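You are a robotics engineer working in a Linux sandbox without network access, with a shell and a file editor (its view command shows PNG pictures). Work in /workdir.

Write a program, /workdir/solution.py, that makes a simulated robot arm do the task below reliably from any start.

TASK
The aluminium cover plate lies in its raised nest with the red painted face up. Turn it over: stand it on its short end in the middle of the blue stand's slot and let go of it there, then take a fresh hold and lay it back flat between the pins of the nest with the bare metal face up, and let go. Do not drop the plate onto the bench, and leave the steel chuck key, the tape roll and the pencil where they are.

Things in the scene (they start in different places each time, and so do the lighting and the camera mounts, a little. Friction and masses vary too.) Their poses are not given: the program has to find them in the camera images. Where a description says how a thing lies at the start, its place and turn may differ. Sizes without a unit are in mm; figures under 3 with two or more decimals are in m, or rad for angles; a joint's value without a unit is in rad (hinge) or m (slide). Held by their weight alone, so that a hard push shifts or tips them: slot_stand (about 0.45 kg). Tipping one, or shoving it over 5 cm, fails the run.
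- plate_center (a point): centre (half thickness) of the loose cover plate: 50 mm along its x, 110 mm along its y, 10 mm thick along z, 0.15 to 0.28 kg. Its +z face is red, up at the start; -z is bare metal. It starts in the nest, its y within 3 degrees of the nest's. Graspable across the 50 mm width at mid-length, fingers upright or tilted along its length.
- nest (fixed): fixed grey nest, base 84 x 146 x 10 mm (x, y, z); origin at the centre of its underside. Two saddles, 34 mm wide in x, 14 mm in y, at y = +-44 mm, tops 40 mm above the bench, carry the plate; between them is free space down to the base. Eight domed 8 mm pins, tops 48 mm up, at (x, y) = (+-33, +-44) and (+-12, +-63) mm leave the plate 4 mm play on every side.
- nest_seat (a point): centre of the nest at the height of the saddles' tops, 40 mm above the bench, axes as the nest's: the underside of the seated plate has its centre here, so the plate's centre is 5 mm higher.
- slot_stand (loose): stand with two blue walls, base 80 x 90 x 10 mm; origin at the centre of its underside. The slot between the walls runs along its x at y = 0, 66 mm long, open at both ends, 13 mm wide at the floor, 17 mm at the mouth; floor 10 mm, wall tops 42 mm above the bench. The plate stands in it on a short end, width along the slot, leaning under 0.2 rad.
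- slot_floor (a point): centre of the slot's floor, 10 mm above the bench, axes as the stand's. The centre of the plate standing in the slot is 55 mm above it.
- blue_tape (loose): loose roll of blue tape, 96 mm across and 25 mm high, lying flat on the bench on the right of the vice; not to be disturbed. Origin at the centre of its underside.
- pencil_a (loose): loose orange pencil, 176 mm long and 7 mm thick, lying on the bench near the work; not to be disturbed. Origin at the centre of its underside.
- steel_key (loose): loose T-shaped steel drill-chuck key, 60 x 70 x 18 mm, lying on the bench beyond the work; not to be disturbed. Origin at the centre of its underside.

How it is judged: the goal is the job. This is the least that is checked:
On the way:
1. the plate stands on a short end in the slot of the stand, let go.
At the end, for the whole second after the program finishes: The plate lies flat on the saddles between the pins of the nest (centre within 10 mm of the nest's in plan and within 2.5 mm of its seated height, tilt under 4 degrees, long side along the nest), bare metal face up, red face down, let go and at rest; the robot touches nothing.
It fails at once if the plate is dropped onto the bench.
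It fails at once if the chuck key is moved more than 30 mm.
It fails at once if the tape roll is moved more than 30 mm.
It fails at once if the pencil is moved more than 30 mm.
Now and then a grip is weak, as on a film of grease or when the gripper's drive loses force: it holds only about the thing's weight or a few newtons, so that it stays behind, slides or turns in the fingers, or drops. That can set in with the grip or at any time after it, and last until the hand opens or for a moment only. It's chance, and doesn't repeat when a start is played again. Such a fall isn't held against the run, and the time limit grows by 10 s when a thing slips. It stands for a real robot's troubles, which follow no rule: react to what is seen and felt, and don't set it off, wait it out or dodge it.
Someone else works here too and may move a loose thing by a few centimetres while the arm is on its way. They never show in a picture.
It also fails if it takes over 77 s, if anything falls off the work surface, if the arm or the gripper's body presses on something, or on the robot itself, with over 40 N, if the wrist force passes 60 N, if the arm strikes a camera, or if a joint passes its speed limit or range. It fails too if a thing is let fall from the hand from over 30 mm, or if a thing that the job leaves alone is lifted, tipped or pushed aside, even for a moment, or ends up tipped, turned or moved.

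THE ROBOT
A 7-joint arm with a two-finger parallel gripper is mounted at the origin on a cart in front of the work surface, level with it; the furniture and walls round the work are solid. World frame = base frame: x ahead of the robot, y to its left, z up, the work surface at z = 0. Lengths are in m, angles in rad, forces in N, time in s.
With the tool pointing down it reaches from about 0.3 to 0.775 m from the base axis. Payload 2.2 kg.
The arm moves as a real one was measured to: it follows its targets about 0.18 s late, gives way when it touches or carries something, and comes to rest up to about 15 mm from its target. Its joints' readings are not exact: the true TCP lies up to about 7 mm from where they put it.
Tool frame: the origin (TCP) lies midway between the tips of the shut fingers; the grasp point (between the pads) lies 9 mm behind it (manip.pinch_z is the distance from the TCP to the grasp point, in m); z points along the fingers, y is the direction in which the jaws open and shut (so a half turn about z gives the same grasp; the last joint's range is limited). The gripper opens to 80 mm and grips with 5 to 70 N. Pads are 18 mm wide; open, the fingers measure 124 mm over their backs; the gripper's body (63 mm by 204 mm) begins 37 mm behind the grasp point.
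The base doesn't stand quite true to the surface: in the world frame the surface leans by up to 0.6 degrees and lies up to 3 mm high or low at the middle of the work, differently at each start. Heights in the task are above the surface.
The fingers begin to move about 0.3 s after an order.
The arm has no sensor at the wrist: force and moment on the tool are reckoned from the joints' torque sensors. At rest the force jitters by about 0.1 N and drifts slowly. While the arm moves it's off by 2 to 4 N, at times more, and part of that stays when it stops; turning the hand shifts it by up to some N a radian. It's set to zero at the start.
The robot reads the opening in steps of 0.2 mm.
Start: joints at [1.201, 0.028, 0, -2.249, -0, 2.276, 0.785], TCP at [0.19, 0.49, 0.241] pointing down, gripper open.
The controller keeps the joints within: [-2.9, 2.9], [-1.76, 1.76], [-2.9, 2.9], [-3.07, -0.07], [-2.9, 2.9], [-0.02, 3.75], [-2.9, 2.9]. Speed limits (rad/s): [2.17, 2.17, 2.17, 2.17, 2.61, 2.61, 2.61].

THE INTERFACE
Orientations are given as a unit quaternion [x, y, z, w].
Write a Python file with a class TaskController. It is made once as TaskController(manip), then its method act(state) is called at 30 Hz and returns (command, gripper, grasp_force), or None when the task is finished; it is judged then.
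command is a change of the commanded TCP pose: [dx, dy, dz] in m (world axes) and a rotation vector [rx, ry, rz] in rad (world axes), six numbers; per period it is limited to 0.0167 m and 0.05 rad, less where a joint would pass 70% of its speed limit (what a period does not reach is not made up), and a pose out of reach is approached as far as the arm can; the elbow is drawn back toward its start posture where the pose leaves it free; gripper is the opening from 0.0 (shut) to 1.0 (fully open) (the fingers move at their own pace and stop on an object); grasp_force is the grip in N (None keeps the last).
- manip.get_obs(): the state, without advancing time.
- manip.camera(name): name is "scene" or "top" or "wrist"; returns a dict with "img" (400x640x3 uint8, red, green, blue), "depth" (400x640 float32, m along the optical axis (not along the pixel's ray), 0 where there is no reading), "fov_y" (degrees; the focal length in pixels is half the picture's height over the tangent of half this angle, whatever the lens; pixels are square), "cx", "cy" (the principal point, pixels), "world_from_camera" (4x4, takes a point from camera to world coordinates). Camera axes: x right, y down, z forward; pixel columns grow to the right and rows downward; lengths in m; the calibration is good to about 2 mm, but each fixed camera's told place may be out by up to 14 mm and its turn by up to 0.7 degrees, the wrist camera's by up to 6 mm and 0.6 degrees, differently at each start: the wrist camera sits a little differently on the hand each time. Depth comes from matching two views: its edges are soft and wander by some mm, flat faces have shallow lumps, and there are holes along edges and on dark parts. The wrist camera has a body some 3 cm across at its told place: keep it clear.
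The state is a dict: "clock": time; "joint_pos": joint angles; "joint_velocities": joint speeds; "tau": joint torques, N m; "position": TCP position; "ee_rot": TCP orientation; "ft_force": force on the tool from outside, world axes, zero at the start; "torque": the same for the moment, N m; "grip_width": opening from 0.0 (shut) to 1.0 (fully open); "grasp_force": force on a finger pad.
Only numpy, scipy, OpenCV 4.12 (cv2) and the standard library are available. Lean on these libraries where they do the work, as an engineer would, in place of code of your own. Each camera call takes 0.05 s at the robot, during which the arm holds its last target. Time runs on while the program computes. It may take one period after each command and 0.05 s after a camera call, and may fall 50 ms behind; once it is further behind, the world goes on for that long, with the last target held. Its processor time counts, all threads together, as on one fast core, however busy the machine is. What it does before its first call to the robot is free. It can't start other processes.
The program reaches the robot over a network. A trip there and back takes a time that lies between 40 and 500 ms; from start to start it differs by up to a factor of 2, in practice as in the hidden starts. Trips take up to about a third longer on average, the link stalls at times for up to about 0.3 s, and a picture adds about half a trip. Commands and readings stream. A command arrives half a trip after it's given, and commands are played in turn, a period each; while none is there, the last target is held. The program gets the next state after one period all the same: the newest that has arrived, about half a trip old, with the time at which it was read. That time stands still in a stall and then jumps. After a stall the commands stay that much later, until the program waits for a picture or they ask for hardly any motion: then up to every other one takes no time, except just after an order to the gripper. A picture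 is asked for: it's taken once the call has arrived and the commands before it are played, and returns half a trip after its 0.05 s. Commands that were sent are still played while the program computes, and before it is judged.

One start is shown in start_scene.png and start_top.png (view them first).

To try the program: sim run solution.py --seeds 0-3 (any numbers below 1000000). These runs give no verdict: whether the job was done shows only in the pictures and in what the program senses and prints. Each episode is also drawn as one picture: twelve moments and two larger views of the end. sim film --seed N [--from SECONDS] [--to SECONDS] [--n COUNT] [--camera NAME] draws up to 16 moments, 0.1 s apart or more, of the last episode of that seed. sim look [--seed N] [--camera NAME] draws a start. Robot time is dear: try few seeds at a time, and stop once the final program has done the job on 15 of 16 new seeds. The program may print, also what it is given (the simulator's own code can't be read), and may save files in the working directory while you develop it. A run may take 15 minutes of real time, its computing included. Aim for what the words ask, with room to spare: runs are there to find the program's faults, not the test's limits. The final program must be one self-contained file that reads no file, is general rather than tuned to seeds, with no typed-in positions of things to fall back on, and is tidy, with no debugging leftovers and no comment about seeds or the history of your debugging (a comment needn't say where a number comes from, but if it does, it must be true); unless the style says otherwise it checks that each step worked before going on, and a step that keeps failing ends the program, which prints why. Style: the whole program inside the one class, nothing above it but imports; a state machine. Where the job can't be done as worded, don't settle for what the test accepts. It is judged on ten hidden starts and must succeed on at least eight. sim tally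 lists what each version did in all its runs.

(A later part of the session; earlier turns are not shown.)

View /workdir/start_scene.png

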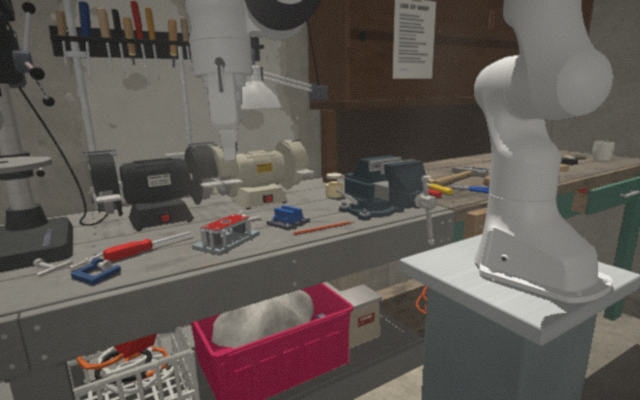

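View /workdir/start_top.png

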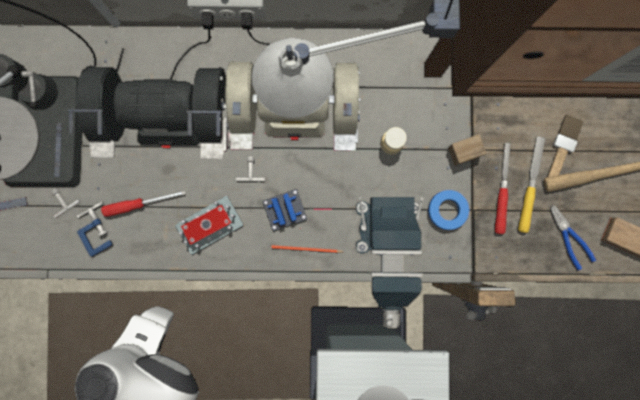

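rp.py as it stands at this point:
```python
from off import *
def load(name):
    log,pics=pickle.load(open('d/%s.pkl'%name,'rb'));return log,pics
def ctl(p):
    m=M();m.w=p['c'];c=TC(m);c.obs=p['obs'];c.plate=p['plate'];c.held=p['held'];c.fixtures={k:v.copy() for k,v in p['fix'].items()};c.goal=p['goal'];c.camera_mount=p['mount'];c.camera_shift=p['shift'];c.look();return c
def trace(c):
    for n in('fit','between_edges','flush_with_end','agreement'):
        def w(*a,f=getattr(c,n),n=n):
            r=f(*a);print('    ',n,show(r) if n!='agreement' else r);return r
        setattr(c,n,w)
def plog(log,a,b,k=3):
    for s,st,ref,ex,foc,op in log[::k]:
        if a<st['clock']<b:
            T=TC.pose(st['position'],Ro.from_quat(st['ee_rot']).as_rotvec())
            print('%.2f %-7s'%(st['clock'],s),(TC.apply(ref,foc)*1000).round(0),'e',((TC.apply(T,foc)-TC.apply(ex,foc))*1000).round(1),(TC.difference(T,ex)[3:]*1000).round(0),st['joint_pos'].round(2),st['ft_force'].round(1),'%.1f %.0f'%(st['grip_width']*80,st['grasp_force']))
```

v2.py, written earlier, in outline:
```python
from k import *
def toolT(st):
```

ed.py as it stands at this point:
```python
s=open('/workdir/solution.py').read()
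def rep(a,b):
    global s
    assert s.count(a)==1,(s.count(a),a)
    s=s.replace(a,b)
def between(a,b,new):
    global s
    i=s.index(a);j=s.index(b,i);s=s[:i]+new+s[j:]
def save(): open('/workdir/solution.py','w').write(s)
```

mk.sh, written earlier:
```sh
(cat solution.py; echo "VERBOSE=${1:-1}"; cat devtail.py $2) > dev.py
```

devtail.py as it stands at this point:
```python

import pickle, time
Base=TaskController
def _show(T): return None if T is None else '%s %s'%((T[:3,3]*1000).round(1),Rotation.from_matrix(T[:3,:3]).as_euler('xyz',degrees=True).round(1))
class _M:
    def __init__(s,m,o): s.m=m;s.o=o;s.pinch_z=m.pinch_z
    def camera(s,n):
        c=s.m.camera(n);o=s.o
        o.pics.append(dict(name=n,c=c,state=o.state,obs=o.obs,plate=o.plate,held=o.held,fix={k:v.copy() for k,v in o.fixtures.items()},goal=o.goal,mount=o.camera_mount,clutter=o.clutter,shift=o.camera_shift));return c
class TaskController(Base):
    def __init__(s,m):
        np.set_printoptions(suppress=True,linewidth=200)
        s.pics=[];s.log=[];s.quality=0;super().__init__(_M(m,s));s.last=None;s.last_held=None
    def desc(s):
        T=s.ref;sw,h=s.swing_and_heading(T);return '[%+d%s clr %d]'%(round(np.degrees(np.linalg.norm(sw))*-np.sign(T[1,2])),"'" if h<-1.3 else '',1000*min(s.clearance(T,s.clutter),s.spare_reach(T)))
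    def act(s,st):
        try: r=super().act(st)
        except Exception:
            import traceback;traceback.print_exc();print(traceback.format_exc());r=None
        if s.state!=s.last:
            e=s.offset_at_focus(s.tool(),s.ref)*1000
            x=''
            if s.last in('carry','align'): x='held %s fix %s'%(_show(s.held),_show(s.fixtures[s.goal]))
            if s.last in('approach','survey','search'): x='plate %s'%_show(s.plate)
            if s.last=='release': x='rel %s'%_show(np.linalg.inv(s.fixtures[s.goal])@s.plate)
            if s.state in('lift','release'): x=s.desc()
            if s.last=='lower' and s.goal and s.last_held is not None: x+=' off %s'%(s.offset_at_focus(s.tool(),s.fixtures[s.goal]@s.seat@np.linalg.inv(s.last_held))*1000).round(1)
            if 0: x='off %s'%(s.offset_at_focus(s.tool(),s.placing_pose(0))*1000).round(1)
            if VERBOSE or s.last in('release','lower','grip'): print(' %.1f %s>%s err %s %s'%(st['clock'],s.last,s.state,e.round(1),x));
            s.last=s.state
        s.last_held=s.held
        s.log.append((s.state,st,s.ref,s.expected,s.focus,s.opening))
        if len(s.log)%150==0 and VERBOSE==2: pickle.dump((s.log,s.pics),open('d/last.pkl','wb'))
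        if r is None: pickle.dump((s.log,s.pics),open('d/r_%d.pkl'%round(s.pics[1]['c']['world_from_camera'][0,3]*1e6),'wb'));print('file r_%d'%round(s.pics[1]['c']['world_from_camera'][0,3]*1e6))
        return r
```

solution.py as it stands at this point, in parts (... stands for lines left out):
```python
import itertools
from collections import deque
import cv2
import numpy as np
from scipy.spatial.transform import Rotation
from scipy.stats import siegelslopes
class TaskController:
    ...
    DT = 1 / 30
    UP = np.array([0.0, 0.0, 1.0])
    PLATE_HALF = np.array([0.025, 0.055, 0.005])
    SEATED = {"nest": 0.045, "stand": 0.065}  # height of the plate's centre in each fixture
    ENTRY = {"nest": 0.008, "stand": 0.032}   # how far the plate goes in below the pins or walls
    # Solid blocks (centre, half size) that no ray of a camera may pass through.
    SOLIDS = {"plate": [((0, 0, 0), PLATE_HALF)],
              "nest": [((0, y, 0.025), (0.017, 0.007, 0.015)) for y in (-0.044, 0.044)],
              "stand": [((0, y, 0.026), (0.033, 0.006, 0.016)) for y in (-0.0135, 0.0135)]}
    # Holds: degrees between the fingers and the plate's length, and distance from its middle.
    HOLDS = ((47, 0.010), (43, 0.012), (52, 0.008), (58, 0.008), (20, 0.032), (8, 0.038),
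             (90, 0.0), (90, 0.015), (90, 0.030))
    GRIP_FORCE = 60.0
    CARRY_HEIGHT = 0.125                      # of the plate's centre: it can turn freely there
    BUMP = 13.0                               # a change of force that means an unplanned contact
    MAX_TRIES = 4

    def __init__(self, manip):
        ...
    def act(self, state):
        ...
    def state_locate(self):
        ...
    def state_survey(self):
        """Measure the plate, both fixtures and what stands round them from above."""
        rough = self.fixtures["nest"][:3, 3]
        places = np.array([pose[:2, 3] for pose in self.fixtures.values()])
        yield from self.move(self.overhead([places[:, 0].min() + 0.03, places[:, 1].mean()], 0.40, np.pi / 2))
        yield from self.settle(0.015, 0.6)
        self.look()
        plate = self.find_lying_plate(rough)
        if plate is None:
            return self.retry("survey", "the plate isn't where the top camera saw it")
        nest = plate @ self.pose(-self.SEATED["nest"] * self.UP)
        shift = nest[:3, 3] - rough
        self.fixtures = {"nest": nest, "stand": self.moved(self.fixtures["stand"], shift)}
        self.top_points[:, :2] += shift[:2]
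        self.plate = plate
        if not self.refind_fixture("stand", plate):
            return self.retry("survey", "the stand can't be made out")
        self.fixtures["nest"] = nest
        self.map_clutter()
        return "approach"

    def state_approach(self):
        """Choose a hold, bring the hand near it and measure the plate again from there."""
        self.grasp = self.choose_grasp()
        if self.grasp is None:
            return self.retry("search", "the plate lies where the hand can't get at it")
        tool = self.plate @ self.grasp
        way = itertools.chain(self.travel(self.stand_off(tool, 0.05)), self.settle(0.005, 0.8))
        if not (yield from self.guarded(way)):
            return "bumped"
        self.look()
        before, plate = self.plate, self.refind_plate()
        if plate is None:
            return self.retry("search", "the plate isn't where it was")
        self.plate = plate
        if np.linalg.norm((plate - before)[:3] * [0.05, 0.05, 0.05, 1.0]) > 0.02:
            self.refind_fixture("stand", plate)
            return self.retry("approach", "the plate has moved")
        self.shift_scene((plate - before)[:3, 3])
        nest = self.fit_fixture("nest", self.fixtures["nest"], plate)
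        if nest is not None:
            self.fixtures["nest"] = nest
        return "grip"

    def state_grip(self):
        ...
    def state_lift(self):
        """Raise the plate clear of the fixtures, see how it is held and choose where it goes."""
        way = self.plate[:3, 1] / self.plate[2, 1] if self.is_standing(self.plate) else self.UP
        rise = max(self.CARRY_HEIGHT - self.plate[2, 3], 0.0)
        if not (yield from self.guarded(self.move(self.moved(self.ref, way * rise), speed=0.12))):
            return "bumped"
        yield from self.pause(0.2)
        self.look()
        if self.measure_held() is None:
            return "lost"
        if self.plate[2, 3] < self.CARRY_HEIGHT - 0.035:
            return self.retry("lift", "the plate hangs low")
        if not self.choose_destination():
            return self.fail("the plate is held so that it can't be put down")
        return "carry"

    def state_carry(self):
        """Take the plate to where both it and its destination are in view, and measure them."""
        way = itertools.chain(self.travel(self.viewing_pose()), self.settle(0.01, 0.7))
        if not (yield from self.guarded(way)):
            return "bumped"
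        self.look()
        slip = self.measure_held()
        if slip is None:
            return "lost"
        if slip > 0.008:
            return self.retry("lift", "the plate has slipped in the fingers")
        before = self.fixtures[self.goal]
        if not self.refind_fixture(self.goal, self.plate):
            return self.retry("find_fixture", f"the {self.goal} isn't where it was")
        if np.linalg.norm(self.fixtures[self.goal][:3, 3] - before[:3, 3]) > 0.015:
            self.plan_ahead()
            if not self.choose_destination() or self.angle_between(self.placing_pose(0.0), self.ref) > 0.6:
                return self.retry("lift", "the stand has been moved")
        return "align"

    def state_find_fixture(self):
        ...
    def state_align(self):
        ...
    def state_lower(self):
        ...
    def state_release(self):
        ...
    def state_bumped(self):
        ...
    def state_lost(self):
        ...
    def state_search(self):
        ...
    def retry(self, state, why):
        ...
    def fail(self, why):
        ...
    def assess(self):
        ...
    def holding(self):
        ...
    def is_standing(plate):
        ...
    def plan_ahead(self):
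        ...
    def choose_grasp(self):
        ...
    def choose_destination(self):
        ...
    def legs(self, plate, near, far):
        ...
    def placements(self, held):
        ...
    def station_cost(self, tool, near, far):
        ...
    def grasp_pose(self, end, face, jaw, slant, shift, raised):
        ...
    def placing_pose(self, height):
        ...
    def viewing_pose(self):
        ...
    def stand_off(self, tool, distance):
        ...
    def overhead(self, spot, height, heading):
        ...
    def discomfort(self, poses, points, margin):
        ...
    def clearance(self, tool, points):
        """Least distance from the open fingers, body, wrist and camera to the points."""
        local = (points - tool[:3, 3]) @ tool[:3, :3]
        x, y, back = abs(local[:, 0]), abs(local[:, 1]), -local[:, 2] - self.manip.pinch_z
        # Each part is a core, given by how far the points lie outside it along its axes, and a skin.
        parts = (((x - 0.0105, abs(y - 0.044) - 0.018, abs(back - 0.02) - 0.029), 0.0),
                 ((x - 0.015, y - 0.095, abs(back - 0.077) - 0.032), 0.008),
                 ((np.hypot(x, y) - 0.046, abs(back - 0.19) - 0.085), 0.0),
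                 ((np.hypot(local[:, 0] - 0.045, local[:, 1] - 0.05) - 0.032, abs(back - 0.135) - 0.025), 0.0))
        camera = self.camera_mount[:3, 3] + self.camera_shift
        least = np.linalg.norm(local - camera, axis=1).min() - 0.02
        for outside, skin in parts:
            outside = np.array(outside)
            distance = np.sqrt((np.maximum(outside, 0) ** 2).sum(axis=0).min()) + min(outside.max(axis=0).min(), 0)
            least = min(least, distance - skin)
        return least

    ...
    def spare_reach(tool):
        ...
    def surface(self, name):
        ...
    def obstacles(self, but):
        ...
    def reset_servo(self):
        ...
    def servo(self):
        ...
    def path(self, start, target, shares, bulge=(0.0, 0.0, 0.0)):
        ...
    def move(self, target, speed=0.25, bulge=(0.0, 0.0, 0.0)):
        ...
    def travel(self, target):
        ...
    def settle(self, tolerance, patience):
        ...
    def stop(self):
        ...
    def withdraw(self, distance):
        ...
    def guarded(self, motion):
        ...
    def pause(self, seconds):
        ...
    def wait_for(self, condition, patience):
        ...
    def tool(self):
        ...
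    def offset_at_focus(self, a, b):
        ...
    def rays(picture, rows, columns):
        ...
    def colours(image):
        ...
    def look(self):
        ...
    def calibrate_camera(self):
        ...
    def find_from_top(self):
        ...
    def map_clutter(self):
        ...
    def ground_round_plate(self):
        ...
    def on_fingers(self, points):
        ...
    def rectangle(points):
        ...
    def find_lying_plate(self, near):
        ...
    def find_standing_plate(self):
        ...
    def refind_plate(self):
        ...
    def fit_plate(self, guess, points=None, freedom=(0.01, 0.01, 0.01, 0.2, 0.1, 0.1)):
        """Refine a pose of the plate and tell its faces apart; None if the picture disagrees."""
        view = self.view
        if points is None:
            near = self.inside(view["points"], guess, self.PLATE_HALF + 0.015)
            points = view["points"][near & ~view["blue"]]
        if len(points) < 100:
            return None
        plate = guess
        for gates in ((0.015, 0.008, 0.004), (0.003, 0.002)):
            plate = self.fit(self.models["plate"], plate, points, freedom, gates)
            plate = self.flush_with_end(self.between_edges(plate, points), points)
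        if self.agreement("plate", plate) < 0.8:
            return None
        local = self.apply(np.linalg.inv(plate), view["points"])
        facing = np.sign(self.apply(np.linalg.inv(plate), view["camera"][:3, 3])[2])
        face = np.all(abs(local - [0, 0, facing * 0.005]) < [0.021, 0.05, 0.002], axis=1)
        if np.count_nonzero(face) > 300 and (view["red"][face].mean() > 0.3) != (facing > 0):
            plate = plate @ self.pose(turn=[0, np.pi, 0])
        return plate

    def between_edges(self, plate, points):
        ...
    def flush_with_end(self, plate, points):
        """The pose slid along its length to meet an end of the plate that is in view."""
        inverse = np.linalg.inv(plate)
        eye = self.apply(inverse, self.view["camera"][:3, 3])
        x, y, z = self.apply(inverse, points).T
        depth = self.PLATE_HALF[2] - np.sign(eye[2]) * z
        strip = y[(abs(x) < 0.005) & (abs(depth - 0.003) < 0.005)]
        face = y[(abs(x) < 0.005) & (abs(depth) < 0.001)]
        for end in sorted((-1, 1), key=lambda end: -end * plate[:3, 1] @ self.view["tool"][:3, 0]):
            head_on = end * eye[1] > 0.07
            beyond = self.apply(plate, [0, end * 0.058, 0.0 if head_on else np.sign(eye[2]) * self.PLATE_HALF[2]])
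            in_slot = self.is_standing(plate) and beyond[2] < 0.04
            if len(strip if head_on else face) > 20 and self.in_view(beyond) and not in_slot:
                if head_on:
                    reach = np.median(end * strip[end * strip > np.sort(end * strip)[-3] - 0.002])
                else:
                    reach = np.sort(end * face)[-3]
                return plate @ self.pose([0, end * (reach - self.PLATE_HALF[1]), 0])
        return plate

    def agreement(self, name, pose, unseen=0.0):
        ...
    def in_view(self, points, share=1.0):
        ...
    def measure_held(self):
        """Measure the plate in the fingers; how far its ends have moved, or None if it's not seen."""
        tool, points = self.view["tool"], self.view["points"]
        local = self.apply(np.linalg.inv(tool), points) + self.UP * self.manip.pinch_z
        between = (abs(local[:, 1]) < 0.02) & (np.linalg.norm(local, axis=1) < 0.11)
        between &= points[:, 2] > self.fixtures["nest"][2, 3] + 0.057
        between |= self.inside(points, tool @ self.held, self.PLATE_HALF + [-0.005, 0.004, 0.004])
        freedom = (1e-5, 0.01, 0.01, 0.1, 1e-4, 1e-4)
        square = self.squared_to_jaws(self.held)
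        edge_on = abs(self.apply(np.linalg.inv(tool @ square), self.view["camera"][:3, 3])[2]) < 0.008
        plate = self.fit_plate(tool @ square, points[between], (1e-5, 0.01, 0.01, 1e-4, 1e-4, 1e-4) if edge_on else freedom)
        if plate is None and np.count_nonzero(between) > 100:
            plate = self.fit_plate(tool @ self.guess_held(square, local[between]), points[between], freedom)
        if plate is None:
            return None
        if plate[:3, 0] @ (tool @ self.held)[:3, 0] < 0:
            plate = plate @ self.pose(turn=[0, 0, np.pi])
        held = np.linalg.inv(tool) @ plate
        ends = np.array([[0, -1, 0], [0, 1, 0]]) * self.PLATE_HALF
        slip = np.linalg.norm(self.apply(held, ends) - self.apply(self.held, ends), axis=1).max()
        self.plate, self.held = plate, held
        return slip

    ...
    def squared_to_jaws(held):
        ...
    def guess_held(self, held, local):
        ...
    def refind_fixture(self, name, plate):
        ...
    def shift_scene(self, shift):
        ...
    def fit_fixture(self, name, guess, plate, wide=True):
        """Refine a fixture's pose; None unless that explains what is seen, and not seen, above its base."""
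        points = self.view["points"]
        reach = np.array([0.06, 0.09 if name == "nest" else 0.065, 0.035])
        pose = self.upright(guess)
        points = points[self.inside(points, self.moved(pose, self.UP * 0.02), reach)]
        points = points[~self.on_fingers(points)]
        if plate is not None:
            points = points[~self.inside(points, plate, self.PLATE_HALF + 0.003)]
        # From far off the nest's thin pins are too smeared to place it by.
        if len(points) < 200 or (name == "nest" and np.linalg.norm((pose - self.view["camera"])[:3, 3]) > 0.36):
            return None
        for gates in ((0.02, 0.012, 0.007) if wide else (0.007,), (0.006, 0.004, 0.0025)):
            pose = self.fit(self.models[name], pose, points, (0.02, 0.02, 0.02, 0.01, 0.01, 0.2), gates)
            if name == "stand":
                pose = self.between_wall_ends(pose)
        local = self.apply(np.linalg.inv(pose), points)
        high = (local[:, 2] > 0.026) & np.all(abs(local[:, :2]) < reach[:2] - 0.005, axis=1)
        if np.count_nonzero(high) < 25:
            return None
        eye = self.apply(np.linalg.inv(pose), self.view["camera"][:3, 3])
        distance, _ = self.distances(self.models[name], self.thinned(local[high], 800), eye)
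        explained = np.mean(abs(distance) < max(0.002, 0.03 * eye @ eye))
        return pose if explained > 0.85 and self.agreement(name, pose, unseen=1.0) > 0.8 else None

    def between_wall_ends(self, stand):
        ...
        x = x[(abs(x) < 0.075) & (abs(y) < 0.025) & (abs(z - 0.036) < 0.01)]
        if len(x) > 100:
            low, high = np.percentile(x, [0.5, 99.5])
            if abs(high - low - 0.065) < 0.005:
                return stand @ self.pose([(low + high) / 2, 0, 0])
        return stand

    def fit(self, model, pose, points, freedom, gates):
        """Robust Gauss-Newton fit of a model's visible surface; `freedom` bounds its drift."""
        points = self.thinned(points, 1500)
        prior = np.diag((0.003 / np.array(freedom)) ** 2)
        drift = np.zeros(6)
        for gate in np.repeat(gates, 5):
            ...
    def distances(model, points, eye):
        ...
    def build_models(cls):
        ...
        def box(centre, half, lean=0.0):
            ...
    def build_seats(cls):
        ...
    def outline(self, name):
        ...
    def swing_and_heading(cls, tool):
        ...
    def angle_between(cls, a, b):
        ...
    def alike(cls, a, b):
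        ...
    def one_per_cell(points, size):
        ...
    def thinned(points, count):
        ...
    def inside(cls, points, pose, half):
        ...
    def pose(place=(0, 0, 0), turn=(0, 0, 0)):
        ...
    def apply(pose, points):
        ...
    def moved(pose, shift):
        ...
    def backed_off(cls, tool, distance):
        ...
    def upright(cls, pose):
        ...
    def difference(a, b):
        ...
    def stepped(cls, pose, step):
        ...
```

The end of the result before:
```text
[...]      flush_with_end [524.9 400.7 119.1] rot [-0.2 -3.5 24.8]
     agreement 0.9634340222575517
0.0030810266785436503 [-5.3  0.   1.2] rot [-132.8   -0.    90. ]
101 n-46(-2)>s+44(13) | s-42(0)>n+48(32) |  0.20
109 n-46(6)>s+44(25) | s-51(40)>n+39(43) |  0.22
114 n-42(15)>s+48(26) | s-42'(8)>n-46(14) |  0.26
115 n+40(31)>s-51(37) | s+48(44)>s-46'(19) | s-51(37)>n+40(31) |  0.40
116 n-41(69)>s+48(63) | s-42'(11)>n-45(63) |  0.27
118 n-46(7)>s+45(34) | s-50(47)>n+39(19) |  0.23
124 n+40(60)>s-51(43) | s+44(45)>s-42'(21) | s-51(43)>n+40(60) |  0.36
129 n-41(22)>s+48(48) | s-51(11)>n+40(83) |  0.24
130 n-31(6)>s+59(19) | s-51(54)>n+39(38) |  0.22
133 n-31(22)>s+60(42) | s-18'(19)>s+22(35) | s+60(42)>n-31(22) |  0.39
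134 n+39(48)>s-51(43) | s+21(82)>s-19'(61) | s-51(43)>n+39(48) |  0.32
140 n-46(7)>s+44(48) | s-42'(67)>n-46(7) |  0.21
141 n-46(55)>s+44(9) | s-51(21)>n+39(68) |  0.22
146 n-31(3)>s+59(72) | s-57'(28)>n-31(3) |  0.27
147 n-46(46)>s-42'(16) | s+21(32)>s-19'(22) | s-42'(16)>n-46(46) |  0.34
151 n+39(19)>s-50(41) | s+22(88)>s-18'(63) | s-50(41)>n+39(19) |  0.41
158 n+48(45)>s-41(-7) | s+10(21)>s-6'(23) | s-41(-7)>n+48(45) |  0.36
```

```bash
cd /workdir; cat > t4.py <<'E'
from rp import *
from v2 import scat
log,pics=load('r_374749')
def T_at(log,a):
    s,st,*_=min(log,key=lambda l:abs(l[1]['clock']-a));return TC.pose(st['position'],Ro.from_quat(st['ee_rot']).as_rotvec())
rows=[]
for t,ic,iv in((9.,4,[3,4]),(26.8,8,[7,8])):
    T=T_at(log,t);C=pics[ic]['clutter'];c=ctl(pics[ic])
    sets=[(C,(0,0,255))]+[(ctl(pics[i]).view['points'],col) for i,col in zip(iv,[(0,160,0),(255,0,0)])]
    r=[]
    for ax,lim in(((1,2),(60,180,20)),((0,2),(-60,60,20)),((1,0),(60,180,-60))):
        A=[];Cc=[]
        for P,col in sets:
            L=c.apply(np.linalg.inv(T),P)*1000*[1,1,-1]-[0,0,8.8];m=(L[:,1]>70)&(L[:,1]<(112 if ax==(0,2) else 160))&(abs(L[:,0])<(60 if ax[0]==0 else 26))&(L[:,2]>30)&(L[:,2]<135)
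            L=L[m]
            if col==(0,0,255): L=np.vstack([L+np.random.uniform(-.5,.5,3) for _ in range(15)])
            A.append(L);Cc.append(np.tile(col,(len(L),1)))
        A=np.vstack(A);r.append(scat(A[:,ax[0]],A[:,ax[1]],lim,450,np.vstack(Cc).astype('u1')))
    rows.append(np.hstack(r))
cv2.imwrite('d/f.png',np.vstack(rows))
E
python3 t4.py
```

View /workdir/d/f.png

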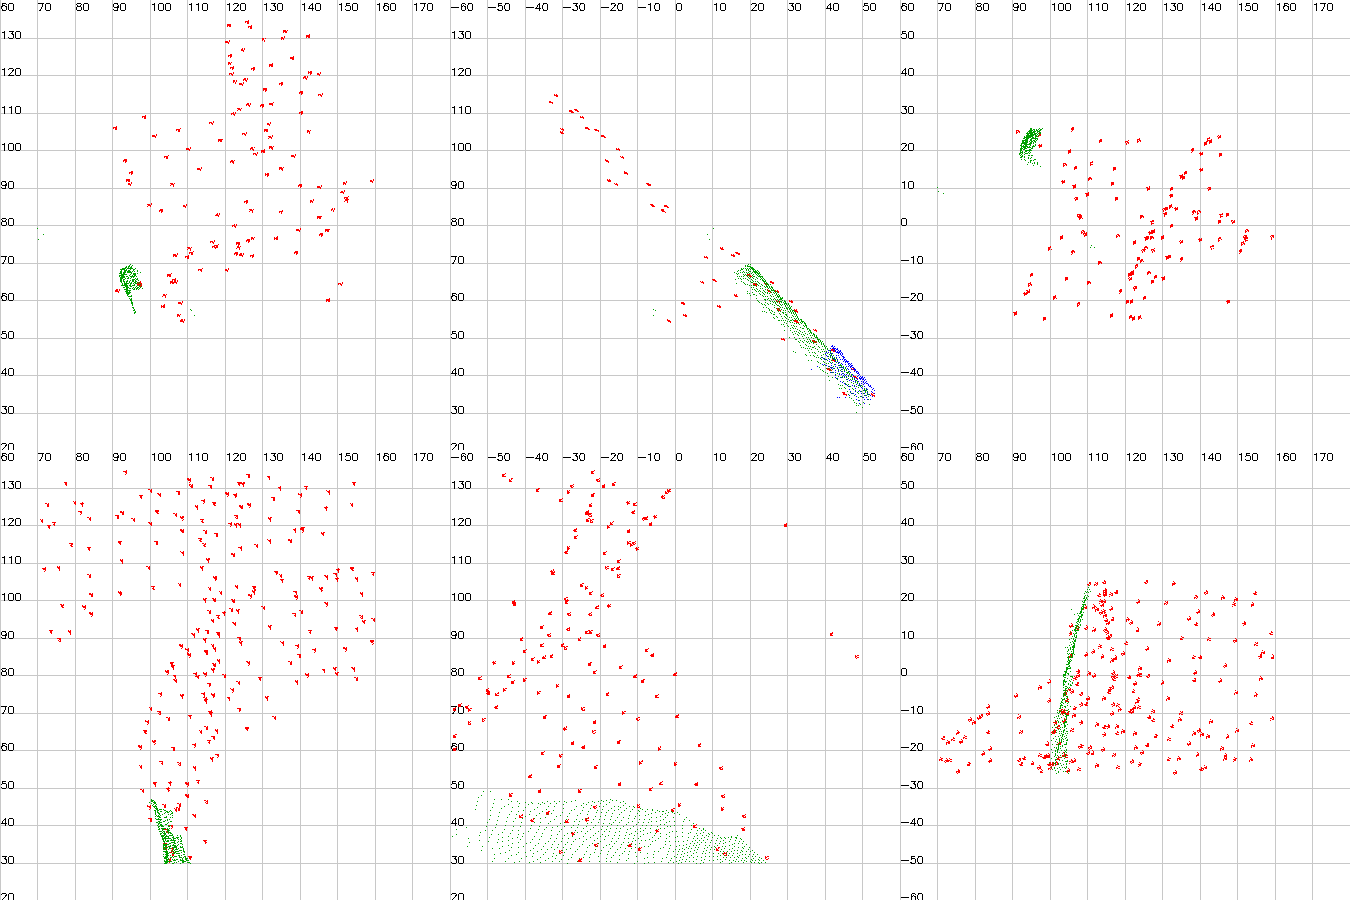

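```bash
cd /workdir; python3 - <<'E'
from ed import *
rep("((x - 0.015, y - 0.095, abs(back - 0.077) - 0.032), 0.008)","((x - 0.013, y + chamfer - 0.094, abs(back - 0.078) - 0.032), 0.009)")
rep("        # Each part is a core","        chamfer = 0.4 * np.maximum(back - 0.08, 0) * (local[:, 1] > 0)\n        # Each part is a core")
rep("HOLDS = ((47, 0.010), (43, 0.012), (52, 0.008), (58, 0.008), (20, 0.032), (8, 0.038),\n             (90","HOLDS = ((47, 0.010), (43, 0.012), (43, 0.019), (37, 0.017), (52, 0.008), (58, 0.008),\n             (20, 0.032), (8, 0.038), (90")
save()
s=open('devtail.py').read()
s=s.replace("if len(s.log)%150==0 and VERBOSE==2: pickle.dump((s.log,s.pics),open('d/last.pkl','wb'))","if st['clock']>75 and not hasattr(s,'sv'): s.sv=1;pickle.dump((s.log,s.pics),open('d/last.pkl','wb'))")
s=s.replace("        s.last_held=s.held\n","""        if s.held is not None and st['grasp_force']<45 and s.holding() and not getattr(s,'wk',0): print('   weak %.1f %s %.0f N'%(st['clock'],s.state,st['grasp_force']))
        s.wk=s.held is not None and st['grasp_force']<45
        if s.state=='lower' and s.held is not None:
            o=s.fixtures[s.goal][:3,:3].T@s.offset_at_focus(s.tool(),s.placing_pose(0))
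            if o[2]>s.ENTRY[s.goal]: s.entry=o
            if o[2]<s.ENTRY[s.goal]: s.mx=np.maximum(getattr(s,'mx',0),abs(o))
        s.last_held=s.held\n""")
s=s.replace("            if 0: x=","            if s.last=='lower' and hasattr(s,'mx'): x+=' entry %s max %s'%((s.entry[:2]*1000).round(1),(s.mx[:2]*1000).round(1));del s.mx\n            if 0: x=")
open('devtail.py','w').write(s)
E
OMP_NUM_THREADS=1 python3 t1.py | tail -n +7 | awk 'gsub(/\|/,"|")>2 || /\((-|[0-9]\)|1[0-2]\))/'; sh mk.sh 0;  for s in 140 151 101; do sim run dev.py --seeds $s; done
```

```text
101 n-46(2)>s+44(13) | s-36(2)>n+54(42) |  0.26
109 n-52(9)>s+38(40) | s-51(48)>n+39(44) |  0.30
114 n-52(20)>s+38(31) | s-36'(12)>n-52(20) |  0.34
115 n+40(32)>s-51(37) | s+48(44)>s-46'(19) | s-51(37)>n+40(32) |  0.50
124 n+40(60)>s-51(43) | s+44(45)>s-42'(21) | s-51(43)>n+40(60) |  0.48
129 n-41(34)>s+48(48) | s-51(11)>n+40(83) |  0.31
130 n-31(8)>s+59(19) | s-51(62)>n+39(38) |  0.29
133 n-42(24)>s+49(40) | s-18'(19)>s+22(35) | s+49(40)>n-42(24) |  0.51
134 n-31(6)>s+59(34) | s-51(43)>n+39(48) |  0.29
146 n-37(4)>s+53(75) | s-51'(29)>n-37(4) |  0.30
147 n-46(46)>s-42'(19) | s+38(11)>n-52(47) |  0.28
151 n+39(21)>s-50(41) | s+39(64)>s-35'(25) | s-50(41)>n+39(21) |  0.52
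158 n+54(37)>s-35(1) | s+10(22)>s-6'(24) | s-35(1)>n+54(37) |  0.48
seed 140: ran (43.13 s, 0.52 s of it while the program computed)
  peaks (forces smoothed over 0.04 s; joint_speed as a share of its limit): {'wrist_N': 6.63, 'joint_speed': 0.62}; upsets: ['slot_stand was moved 17 mm at 6.9 s']
  printed:
     9.8 grip>lift err [2.5 0.9 0. ] [-52 clr 12]
     19.0 lower>release err [ 1.2  1.1 -0.5] [+37 clr 49] off [1.1 1.1 1.7] entry [-0.8 -0.6] max [1.3 0.8]
    21.2 s: the plate stands in the slot
     21.2 release>approach err [-1.9 -1.1  7.2] rel [ 1.1  1.1 64.8] [-89.9  -0.1  -0.2]
     29.0 grip>lift err [1.7 1.3 1.1] [-36' clr 83]
     39.1 lower>release err [-1.7  0.  -0.9] [-52 clr 6] off [-1.7  0.   0.1] entry [-0.9  1.1] max [1.7 1. ]
    41.5 s: the plate lies in the nest, bare face up
     41.5 release>done err [ 4.4  1.6 -3.3] rel [ 0.6 -3.6 45.1] [ 179.9    0.1 -175.6]
    file r_409735
seed 140 drawn, picture: /workdir/pics/film_19_140.png
1 run
seed 151: ran (64.41 s, 0.85 s of it while the program computed)
  peaks (forces smoothed over 0.04 s; joint_speed as a share of its limit): {'wrist_N': 6.96, 'joint_speed': 0.58}
  printed:
     9.3 grip>lift err [ 0.6 -0.5 -2.2] [+39 clr 19]
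     20.2 lower>release err [ 1.1  0.5 -3.7] [-50 clr 47] off [ 1.   0.6 -0.4] entry [ 0.5 -0.3] max [2.7 0.4]
    22.4 s: the plate stands in the slot
     22.4 release>approach err [ 2.6  2.6 -2.2] rel [ 2.2 -0.9 65. ] [89.2 -0.7 -0.4]
     29.4 grip>lift err [2.9 1.  0.3] [+38 clr 104]
     41.9 lower>release err [-0.9  0.6 -0.1] [-36' clr 22] off [-0.9  0.6  1.2] entry [-1.4  0.8] max [6.7 1.3]
    44.1 s: the plate stands in the slot
     44.1 release>approach err [ 3.2  1.  -3.8] rel [ 3.2 -1.2 64. ] [ 90.2  -0.1 179.4]
     52.0 grip>lift err [ 0.6  0.3 -0.4] [-50 clr 46]
     60.4 lower>release err [-1.2 -1.1 -1.2] [+39 clr 28] off [-1.2 -1.1  0.2] entry [-0.2  0.3] max [1.8 0.7]
    62.6 s: the plate lies in the nest, bare face up
     62.6 release>done err [ 1.9  1.6 -0.8] rel [-1.1 -1.2 44.8] [179.9   0.  178.9]
    file r_377197
seed 151 drawn, picture: /workdir/pics/film_20_151.png
1 run
seed 101: ran (76.83 s, 1.43 s of it while the program computed)
  peaks (forces smoothed over 0.04 s; joint_speed as a share of its limit): {'wrist_N': 9.07, 'joint_speed': 0.6}
  printed:
     8.8 grip>lift err [ 1.  -0.1  0.9] [-45 clr 0]
       weak 9.1 lift 5 N
    11.0 s: the plate has slipped out of the fingers; going on with 'search'
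    13.0 s: the plate needs another hold; going on with 'approach'
     19.0 grip>lift err [-0.4 -0.  -0.1] [+54 clr 45]
    20.9 s: the plate has slipped out of the fingers; going on with 'search'
    23.0 s: the plate needs another hold; going on with 'approach'
     29.1 grip>lift err [-0.3 -0.2  0.1] [+54 clr 45]
    35.8 s: the plate has slipped in the fingers; going on with 'lift'
    37.0 s: the plate has slipped out of the fingers; going on with 'search'
    39.4 s: the plate needs another hold; going on with 'approach'
     45.2 grip>lift err [ 0.3  0.1 -0.4] [+21 clr 5]
     53.7 lower>release err [ 0.1 -0.5 -0. ] [+21 clr 12] off [ 0.1 -0.5  1.3] entry [1.4 0.1] max [1.3 0.7]
    56.0 s: the plate stands in the slot
     56.0 release>approach err [ 4.2  0.8 -0. ] rel [ 0.3 -1.6 64.7] [90.2 -0.   1.1]
     62.3 grip>lift err [ 1.1  0.3 -0.7] [+44 clr 13]
     72.4 lower>release err [ 0.  -0.  -0.4] [-45 clr -2] off [ 0.  -0.  -0.3] entry [-0.2  0. ] max [0.7 0.1]
    74.9 s: the plate lies in the nest, bare face up
     74.9 release>done err [ 3.9  4.5 -1.6] rel [ 1.4  0.4 44.8] [179.9   0.1  -1.4]
    file r_374749
seed 101 drawn, picture: /workdir/pics/film_21_101.png
1 run
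```

```bash
cd /workdir; python3 - <<'E'
from rp import *
log,pics=load('r_374749');print([(i,p['state'],round(p['obs']['clock'],1)) for i,p in enumerate(pics)])
ims=[]
for i,p in enumerate(pics):
    if p['state'] in('lift','carry') and 19<p['obs']['clock']<38:
        c=ctl(p);trace(c);print(i,show(c.held),'eye',c.apply(np.linalg.inv(c.view['tool']@c.held),c.view['camera'][:3,3]));print(c.measure_held(),show(c.held));ims.append(p['c']['img'][...,::-1])
log,pics=load('r_409735');print([(i,p['state'],round(p['obs']['clock'],1),show(p['fix'].get('nest'))) for i,p in enumerate(pics)])
for p in pics[-3:]:
    c=ctl(p);ims.append(p['c']['img'][...,::-1])
    if c.held is not None: c.measure_held()
    else: c.plate=c.refind_plate()
    print(p['state'],show(c.plate),show(c.fit_fixture('nest',c.fixtures['nest'],c.plate)),show(c.fit_fixture('nest',c.fixtures['nest'],c.plate,False)))
ims+=[ims[0]*0]*(len(ims)%2)
cv2.imwrite('d/f.png',np.vstack([np.hstack(ims[i:i+2]) for i in range(0,len(ims),2)]))
E
```

View /workdir/d/f.png

```text
[(0, 'locate', 0.0), (1, 'locate', 0.0), (2, 'survey', 3.0), (3, 'approach', 5.9), (4, 'lift', 10.1), (5, 'search', 13.0), (6, 'approach', 15.5), (7, 'lift', 20.3), (8, 'search', 23.0), (9, 'approach', 25.6), (10, 'lift', 30.3), (11, 'carry', 33.5), (12, 'align', 35.8), (13, 'lift', 36.3), (14, 'search', 39.4), (15, 'approach', 41.6), (16, 'lift', 46.3), (17, 'carry', 48.6), (18, 'align', 50.3), (19, 'release', 56.0), (20, 'approach', 58.8), (21, 'lift', 63.4), (22, 'carry', 66.7), (23, 'align', 69.7), (24, 'release', 74.9)]
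7 [-10.4   0.    4.9] rot [-126.8    0.    90. ] eye [ 0.0154  0.1264 -0.0104]
     fit [506.8 399.1 120. ] rot [ 1.  -1.8 21.7]
     between_edges [506.8 399.1 120. ] rot [ 1.  -1.8 21.7]
     flush_with_end [494.2 430.9 120.6] rot [ 1.  -1.8 21.7]
     fit [495.1 428.4 121.5] rot [ 2.5 -1.8 21.7]
     between_edges [495.1 428.4 121.5] rot [ 2.5 -1.8 21.7]
     flush_with_end [494.2 430.7 121.6] rot [ 2.5 -1.8 21.7]
     agreement 0.7896494156928213
     fit [506.8 399.1 119.9] rot [ 1.1 -1.8 21.7]
     between_edges [506.8 399.1 119.9] rot [ 1.1 -1.8 21.7]
     flush_with_end [494.2 430.9 120.6] rot [ 1.1 -1.8 21.7]
     fit [495.1 428.4 121.5] rot [ 2.5 -1.8 21.7]
     between_edges [495.1 428.4 121.5] rot [ 2.5 -1.8 21.7]
     flush_with_end [494.2 430.7 121.7] rot [ 2.5 -1.8 21.7]
     agreement 0.7896494156928213
None [-10.4   0.    4.9] rot [-126.8    0.    90. ]
10 [-10.1   0.    4.8] rot [-126.9    0.    90. ] eye [ 0.0154  0.1262 -0.01  ]
     fit [507.3 399.1 119.4] rot [ 0.6 -3.4 21.8]
     between_edges [507.3 399.1 119.4] rot [ 0.6 -3.4 21.8]
     flush_with_end [507.3 399.1 119.4] rot [ 0.6 -3.4 21.8]
     fit [507.3 399.1 119.4] rot [ 0.6 -3.4 21.8]
     between_edges [507.3 399.1 119.4] rot [ 0.6 -3.4 21.8]
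     flush_with_end [507.3 399.1 119.4] rot [ 0.6 -3.4 21.8]
     agreement 1.0
0.0017704188304605618 [-9.8 -0.   5.9] rot [-126.1   -0.    90. ]
11 [-9.8 -0.   5.9] rot [-126.1   -0.    90. ] eye [ 0.0154  0.1268 -0.0109]
     fit [551.8 156.9 136.7] rot [74.7 -1.8 15.6]
     between_edges [551.8 156.9 136.7] rot [74.7 -1.8 15.6]
     flush_with_end [551.8 156.9 136.7] rot [74.7 -1.8 15.6]
     fit [551.8 156.9 136.7] rot [74.7 -1.8 15.6]
     between_edges [551.8 156.9 136.7] rot [74.7 -1.8 15.6]
     flush_with_end [551.8 156.9 136.7] rot [74.7 -1.8 15.6]
     agreement 1.0
0.0004637120553138362 [-10.1  -0.    5.8] rot [-126.4   -0.    90. ]
13 [-10.1  -0.    5.8] rot [-126.4   -0.    90. ] eye [ 0.0154  0.127  -0.0106]
     fit [579.  198.7 113.5] rot [88.7 -0.9 15. ]
     between_edges [579.  198.7 113.5] rot [88.7 -0.9 15. ]
     flush_with_end [576.7 200.7 220.1] rot [88.7 -0.9 15. ]
     fit [577.7 197.2 218.3] rot [91.1 -0.9 15. ]
     between_edges [577.7 197.2 218.3] rot [91.1 -0.9 15. ]
     flush_with_end [577.6 197.1 222.8] rot [91.1 -0.9 15. ]
     agreement 0.07302204928664073
     fit [579.  198.7 113.5] rot [88.7 -0.9 15. ]
     between_edges [579.  198.7 113.5] rot [88.7 -0.9 15. ]
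     flush_with_end [576.7 200.7 220.1] rot [88.7 -0.9 15. ]
     fit [577.7 197.2 218.3] rot [91.  -0.9 15. ]
     between_edges [577.7 197.2 218.3] rot [91.  -0.9 15. ]
     flush_with_end [577.6 197.1 222.8] rot [91.  -0.9 15. ]
     agreement 0.0729747245625405
None [-10.1  -0.    5.8] rot [-126.4   -0.    90. ]
[(0, 'locate', 0.0, None), (1, 'locate', 0.0, None), (2, 'survey', 2.9, '[548.3 325.5   0. ] rot [ 0.   0.  10.6]'), (3, 'approach', 5.8, '[571.6 315.    4. ] rot [-0.5 -0.8 10.5]'), (4, 'lift', 11.1, '[556.6 315.7  -2.1] rot [-1.2 -0.2 11.6]'), (5, 'carry', 14.1, '[556.6 315.7  -2.1] rot [-1.2 -0.2 11.6]'), (6, 'align', 15.7, '[556.6 315.7  -2.1] rot [-1.2 -0.2 11.6]'), (7, 'release', 21.2, '[556.6 315.7  -2.1] rot [-1.2 -0.2 11.6]'), (8, 'approach', 26.3, '[557.1 315.9  -1.6] rot [-1.2 -0.2 11.6]'), (9, 'lift', 30.1, '[555.3 312.   -4.5] rot [-1.2 -0.2 11.6]'), (10, 'carry', 33.9, '[555.3 312.   -4.5] rot [-1.2 -0.2 11.6]'), (11, 'align', 36.3, '[558.1 316.5  -2.4] rot [-1.  -0.2 11.9]'), (12, 'release', 41.5, '[561.4 315.9  -1.9] rot [-1.  -0.1 15.5]')]
carry [525.2 273.4 107.3] rot [-178.    -1.  -169.6] [558.1 316.5  -2.4] rot [-1.  -0.2 11.9] [558.1 316.5  -2.4] rot [-1.  -0.2 11.9]
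align [558.5 318.9  65.9] rot [-179.5   -0.8 -168.4] [561.7 315.8  -1.9] rot [-1.  -0.1 15.7] [561.4 315.9  -1.9] rot [-1.  -0.1 15.5]
release [560.2 313.8  42.5] rot [-179.     0.4 -164.1] [559.4 316.4  -2.6] rot [-1.2 -0.4 11.5] [559.5 316.4  -2.6] rot [-1.2 -0.4 11.5]
```

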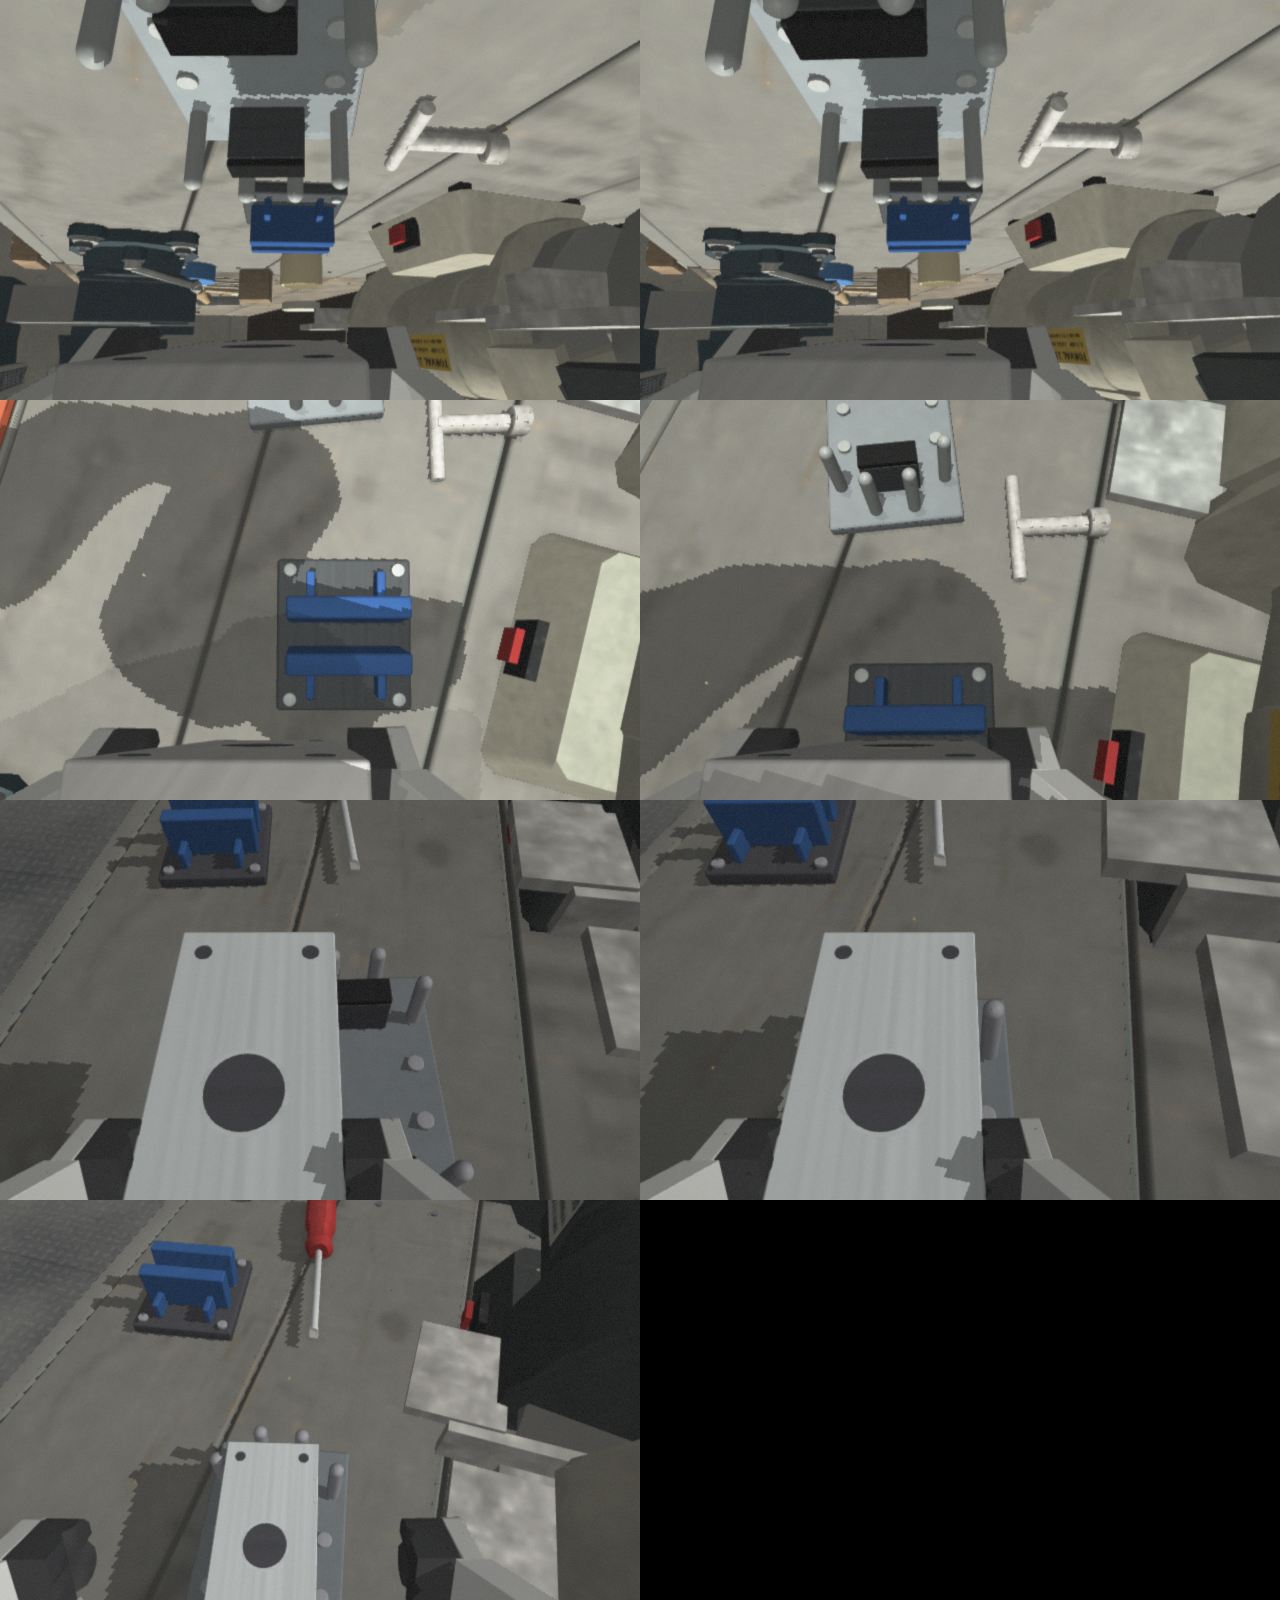

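```bash
cd /workdir; python3 - <<'E'
from ed import *
between("            head_on = end * eye[1] > 0.07","                if head_on:",'''            head_on = end * eye[1] > 0.07
            beyond = self.apply(plate, [[0, end * 0.058, np.sign(eye[2]) * self.PLATE_HALF[2]], [0, end * 0.058, 0]])
            in_slot = self.is_standing(plate) and beyond[0, 2] < 0.04
            grazing = abs(eye[2]) - self.PLATE_HALF[2] < 0.25 * abs(eye[1] - end * self.PLATE_HALF[1])
            if head_on:
                clear = len(strip) > 20 and self.in_view(beyond).any()
            else:
                clear = len(face) > 20 and self.in_view(beyond[0]) and not grazing
            if clear and not in_slot:
''')
rep('''        pose = self.upright(guess)
''','''        pose = self.upright(guess) if wide else guess
        freedom = (0.02, 0.02, 0.02, 0.01, 0.01, 0.2) if wide else (0.002, 0.002, 0.002, 1e-4, 1e-4, 1e-4)
''')
rep("points, (0.02, 0.02, 0.02, 0.01, 0.01, 0.2), gates)","points, freedom, gates)")
rep('''        """Refine a fixture's pose; None unless that explains what is seen, and not seen, above its base."""''',
'''        """Refine a fixture's pose; None unless that explains what is seen, and not seen, above its base.

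        Without `wide` it may only shift a little, as suits a close view of a part of it.
        """''')
rep('''        if plate is None:
            return None
        if plate[:3, 0] @''','''        if plate is None:
            self.plate = tool @ self.held
            return None if self.agreement("plate", self.plate, unseen=1.0) < 0.6 else 0.0
        if plate[:3, 0] @''')
rep("how far its ends have moved, or None if it's not seen.","how far its ends have moved, or None if it can't be told.")
rep('''        if self.measure_held() is None:
            return "lost"
        if self.plate[2, 3] < self.CARRY_HEIGHT - 0.035:
''','''        if self.measure_held() is None:
            way = itertools.chain(self.move(self.moved(self.ref, 0.03 * self.UP), speed=0.12), self.pause(0.3))
            if not (yield from self.guarded(way)):
                return "bumped"
            self.plate = self.ref @ self.held
            return self.retry("lift", "the plate can't be made out in the fingers")
        if self.plate[2, 3] < self.CARRY_HEIGHT - 0.035:
''')
rep('''        if slip is None:
            return "lost"
        if slip > 0.008:
''','''        if slip is None or slip > 0.008:
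''')
rep('''        if not (yield from self.guarded(self.move(self.moved(self.ref, way * rise), speed=0.12))):
            return "bumped"
        yield from self.pause(0.2)
''','''        way = itertools.chain(self.move(self.moved(self.ref, way * rise), speed=0.12), self.pause(0.2))
        if not (yield from self.guarded(way)):
            return "bumped"
''')
rep("way = self.plate[:3, 1] / self.plate[2, 1] if","upward = self.plate[:3, 1] / self.plate[2, 1] if")
rep("way * rise","upward * rise")
save()
E
cat > t5.py <<'E'
from rp import *
import os
# regression over all saved held pictures
for f in sorted(glob.glob('d/r_*.pkl'),key=os.path.getmtime):
    log,pics=pickle.load(open(f,'rb'));r=[]
    for p in pics:
        if p['state'] in('lift','carry','align') and p['held'] is not None:
            s=ctl(p).measure_held();r.append(None if s is None else round(s*1000,1))
    print(f,*r)
E
python3 t5.py
cat > inj.py <<'E'
Dev=TaskController
class TaskController(Dev):
    def act(s,st):
        r=super().act(st)
        if s.state=='carry' and not hasattr(s,'t0'): s.t0=st['clock']
        if r and hasattr(s,'t0') and .9<st['clock']-s.t0<1.6: return r[0],0.72,5.
        return r
E
sh mk.sh 1 inj.py; sim run dev.py --seeds 7
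```

```text
d/r_230277.pkl 0.1 0.0 1.0 0.3
d/r_230265.pkl 0.8 0.0 1.8 0.2 1.8 0.1
d/r_395315.pkl 1.1 0.1 1.7 0.1 2.0 0.1
d/r_419947.pkl 2.0 0.5 1.6 0.6
d/r_392391.pkl 1.3 0.9 0.1 1.5 0.2 0.3 1.8 0.2 0.1
d/r_409735.pkl 1.5 0.7 0.2 2.8 0.9 0.7
d/r_377197.pkl 2.2 0.3 0.1 0.6 0.4 0.2 1.7 0.2 0.1
d/r_374749.pkl None 1.5 1.8 0.5 0.3 0.1 1.2 1.1 0.5 1.0 0.3 0.3
seed 7: ran (19.48 s, 0.35 s of it while the program computed)
  peaks (forces smoothed over 0.04 s; joint_speed as a share of its limit): {'wrist_N': 2.93, 'joint_speed': 0.57}
  printed:
     0.0 None>survey err [-0.1  0.  -0. ] 
     2.8 survey>approach err [-4.9 -4.7 -0.7] plate [467.2 448.9  49.5] [-0.3 -1.7 11.1]
     5.9 approach>grip err [-2.8 -1.9  2. ] plate [453.4 453.3  48.4] [-0.8 -1.2 11. ]
     8.5 grip>lift err [1.6 1.2 1.1] [-42 clr 36]
     9.8 lift>carry err [  9.1   6.8 -10.3] 
       weak 10.8 carry 5 N
     11.2 carry>lost err [-3.9 50.7  6. ] held None fix [487.3 250.    4. ] [-0.9 -1.6 27.7]
    11.4 s: the plate has slipped out of the fingers; going on with 'search'
     11.4 lost>search err [ 0.4 20.8 -1.6] 
    17.8 s: giving up: the plate can't be found
     17.8 search>failed err [ 3.6  1.9 -2.2] plate [460.  396.5 151.2] [-33.9  -7.   18.3]
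    file r_400577
seed 7 drawn, picture: /workdir/pics/film_22_7.png
1 run
```

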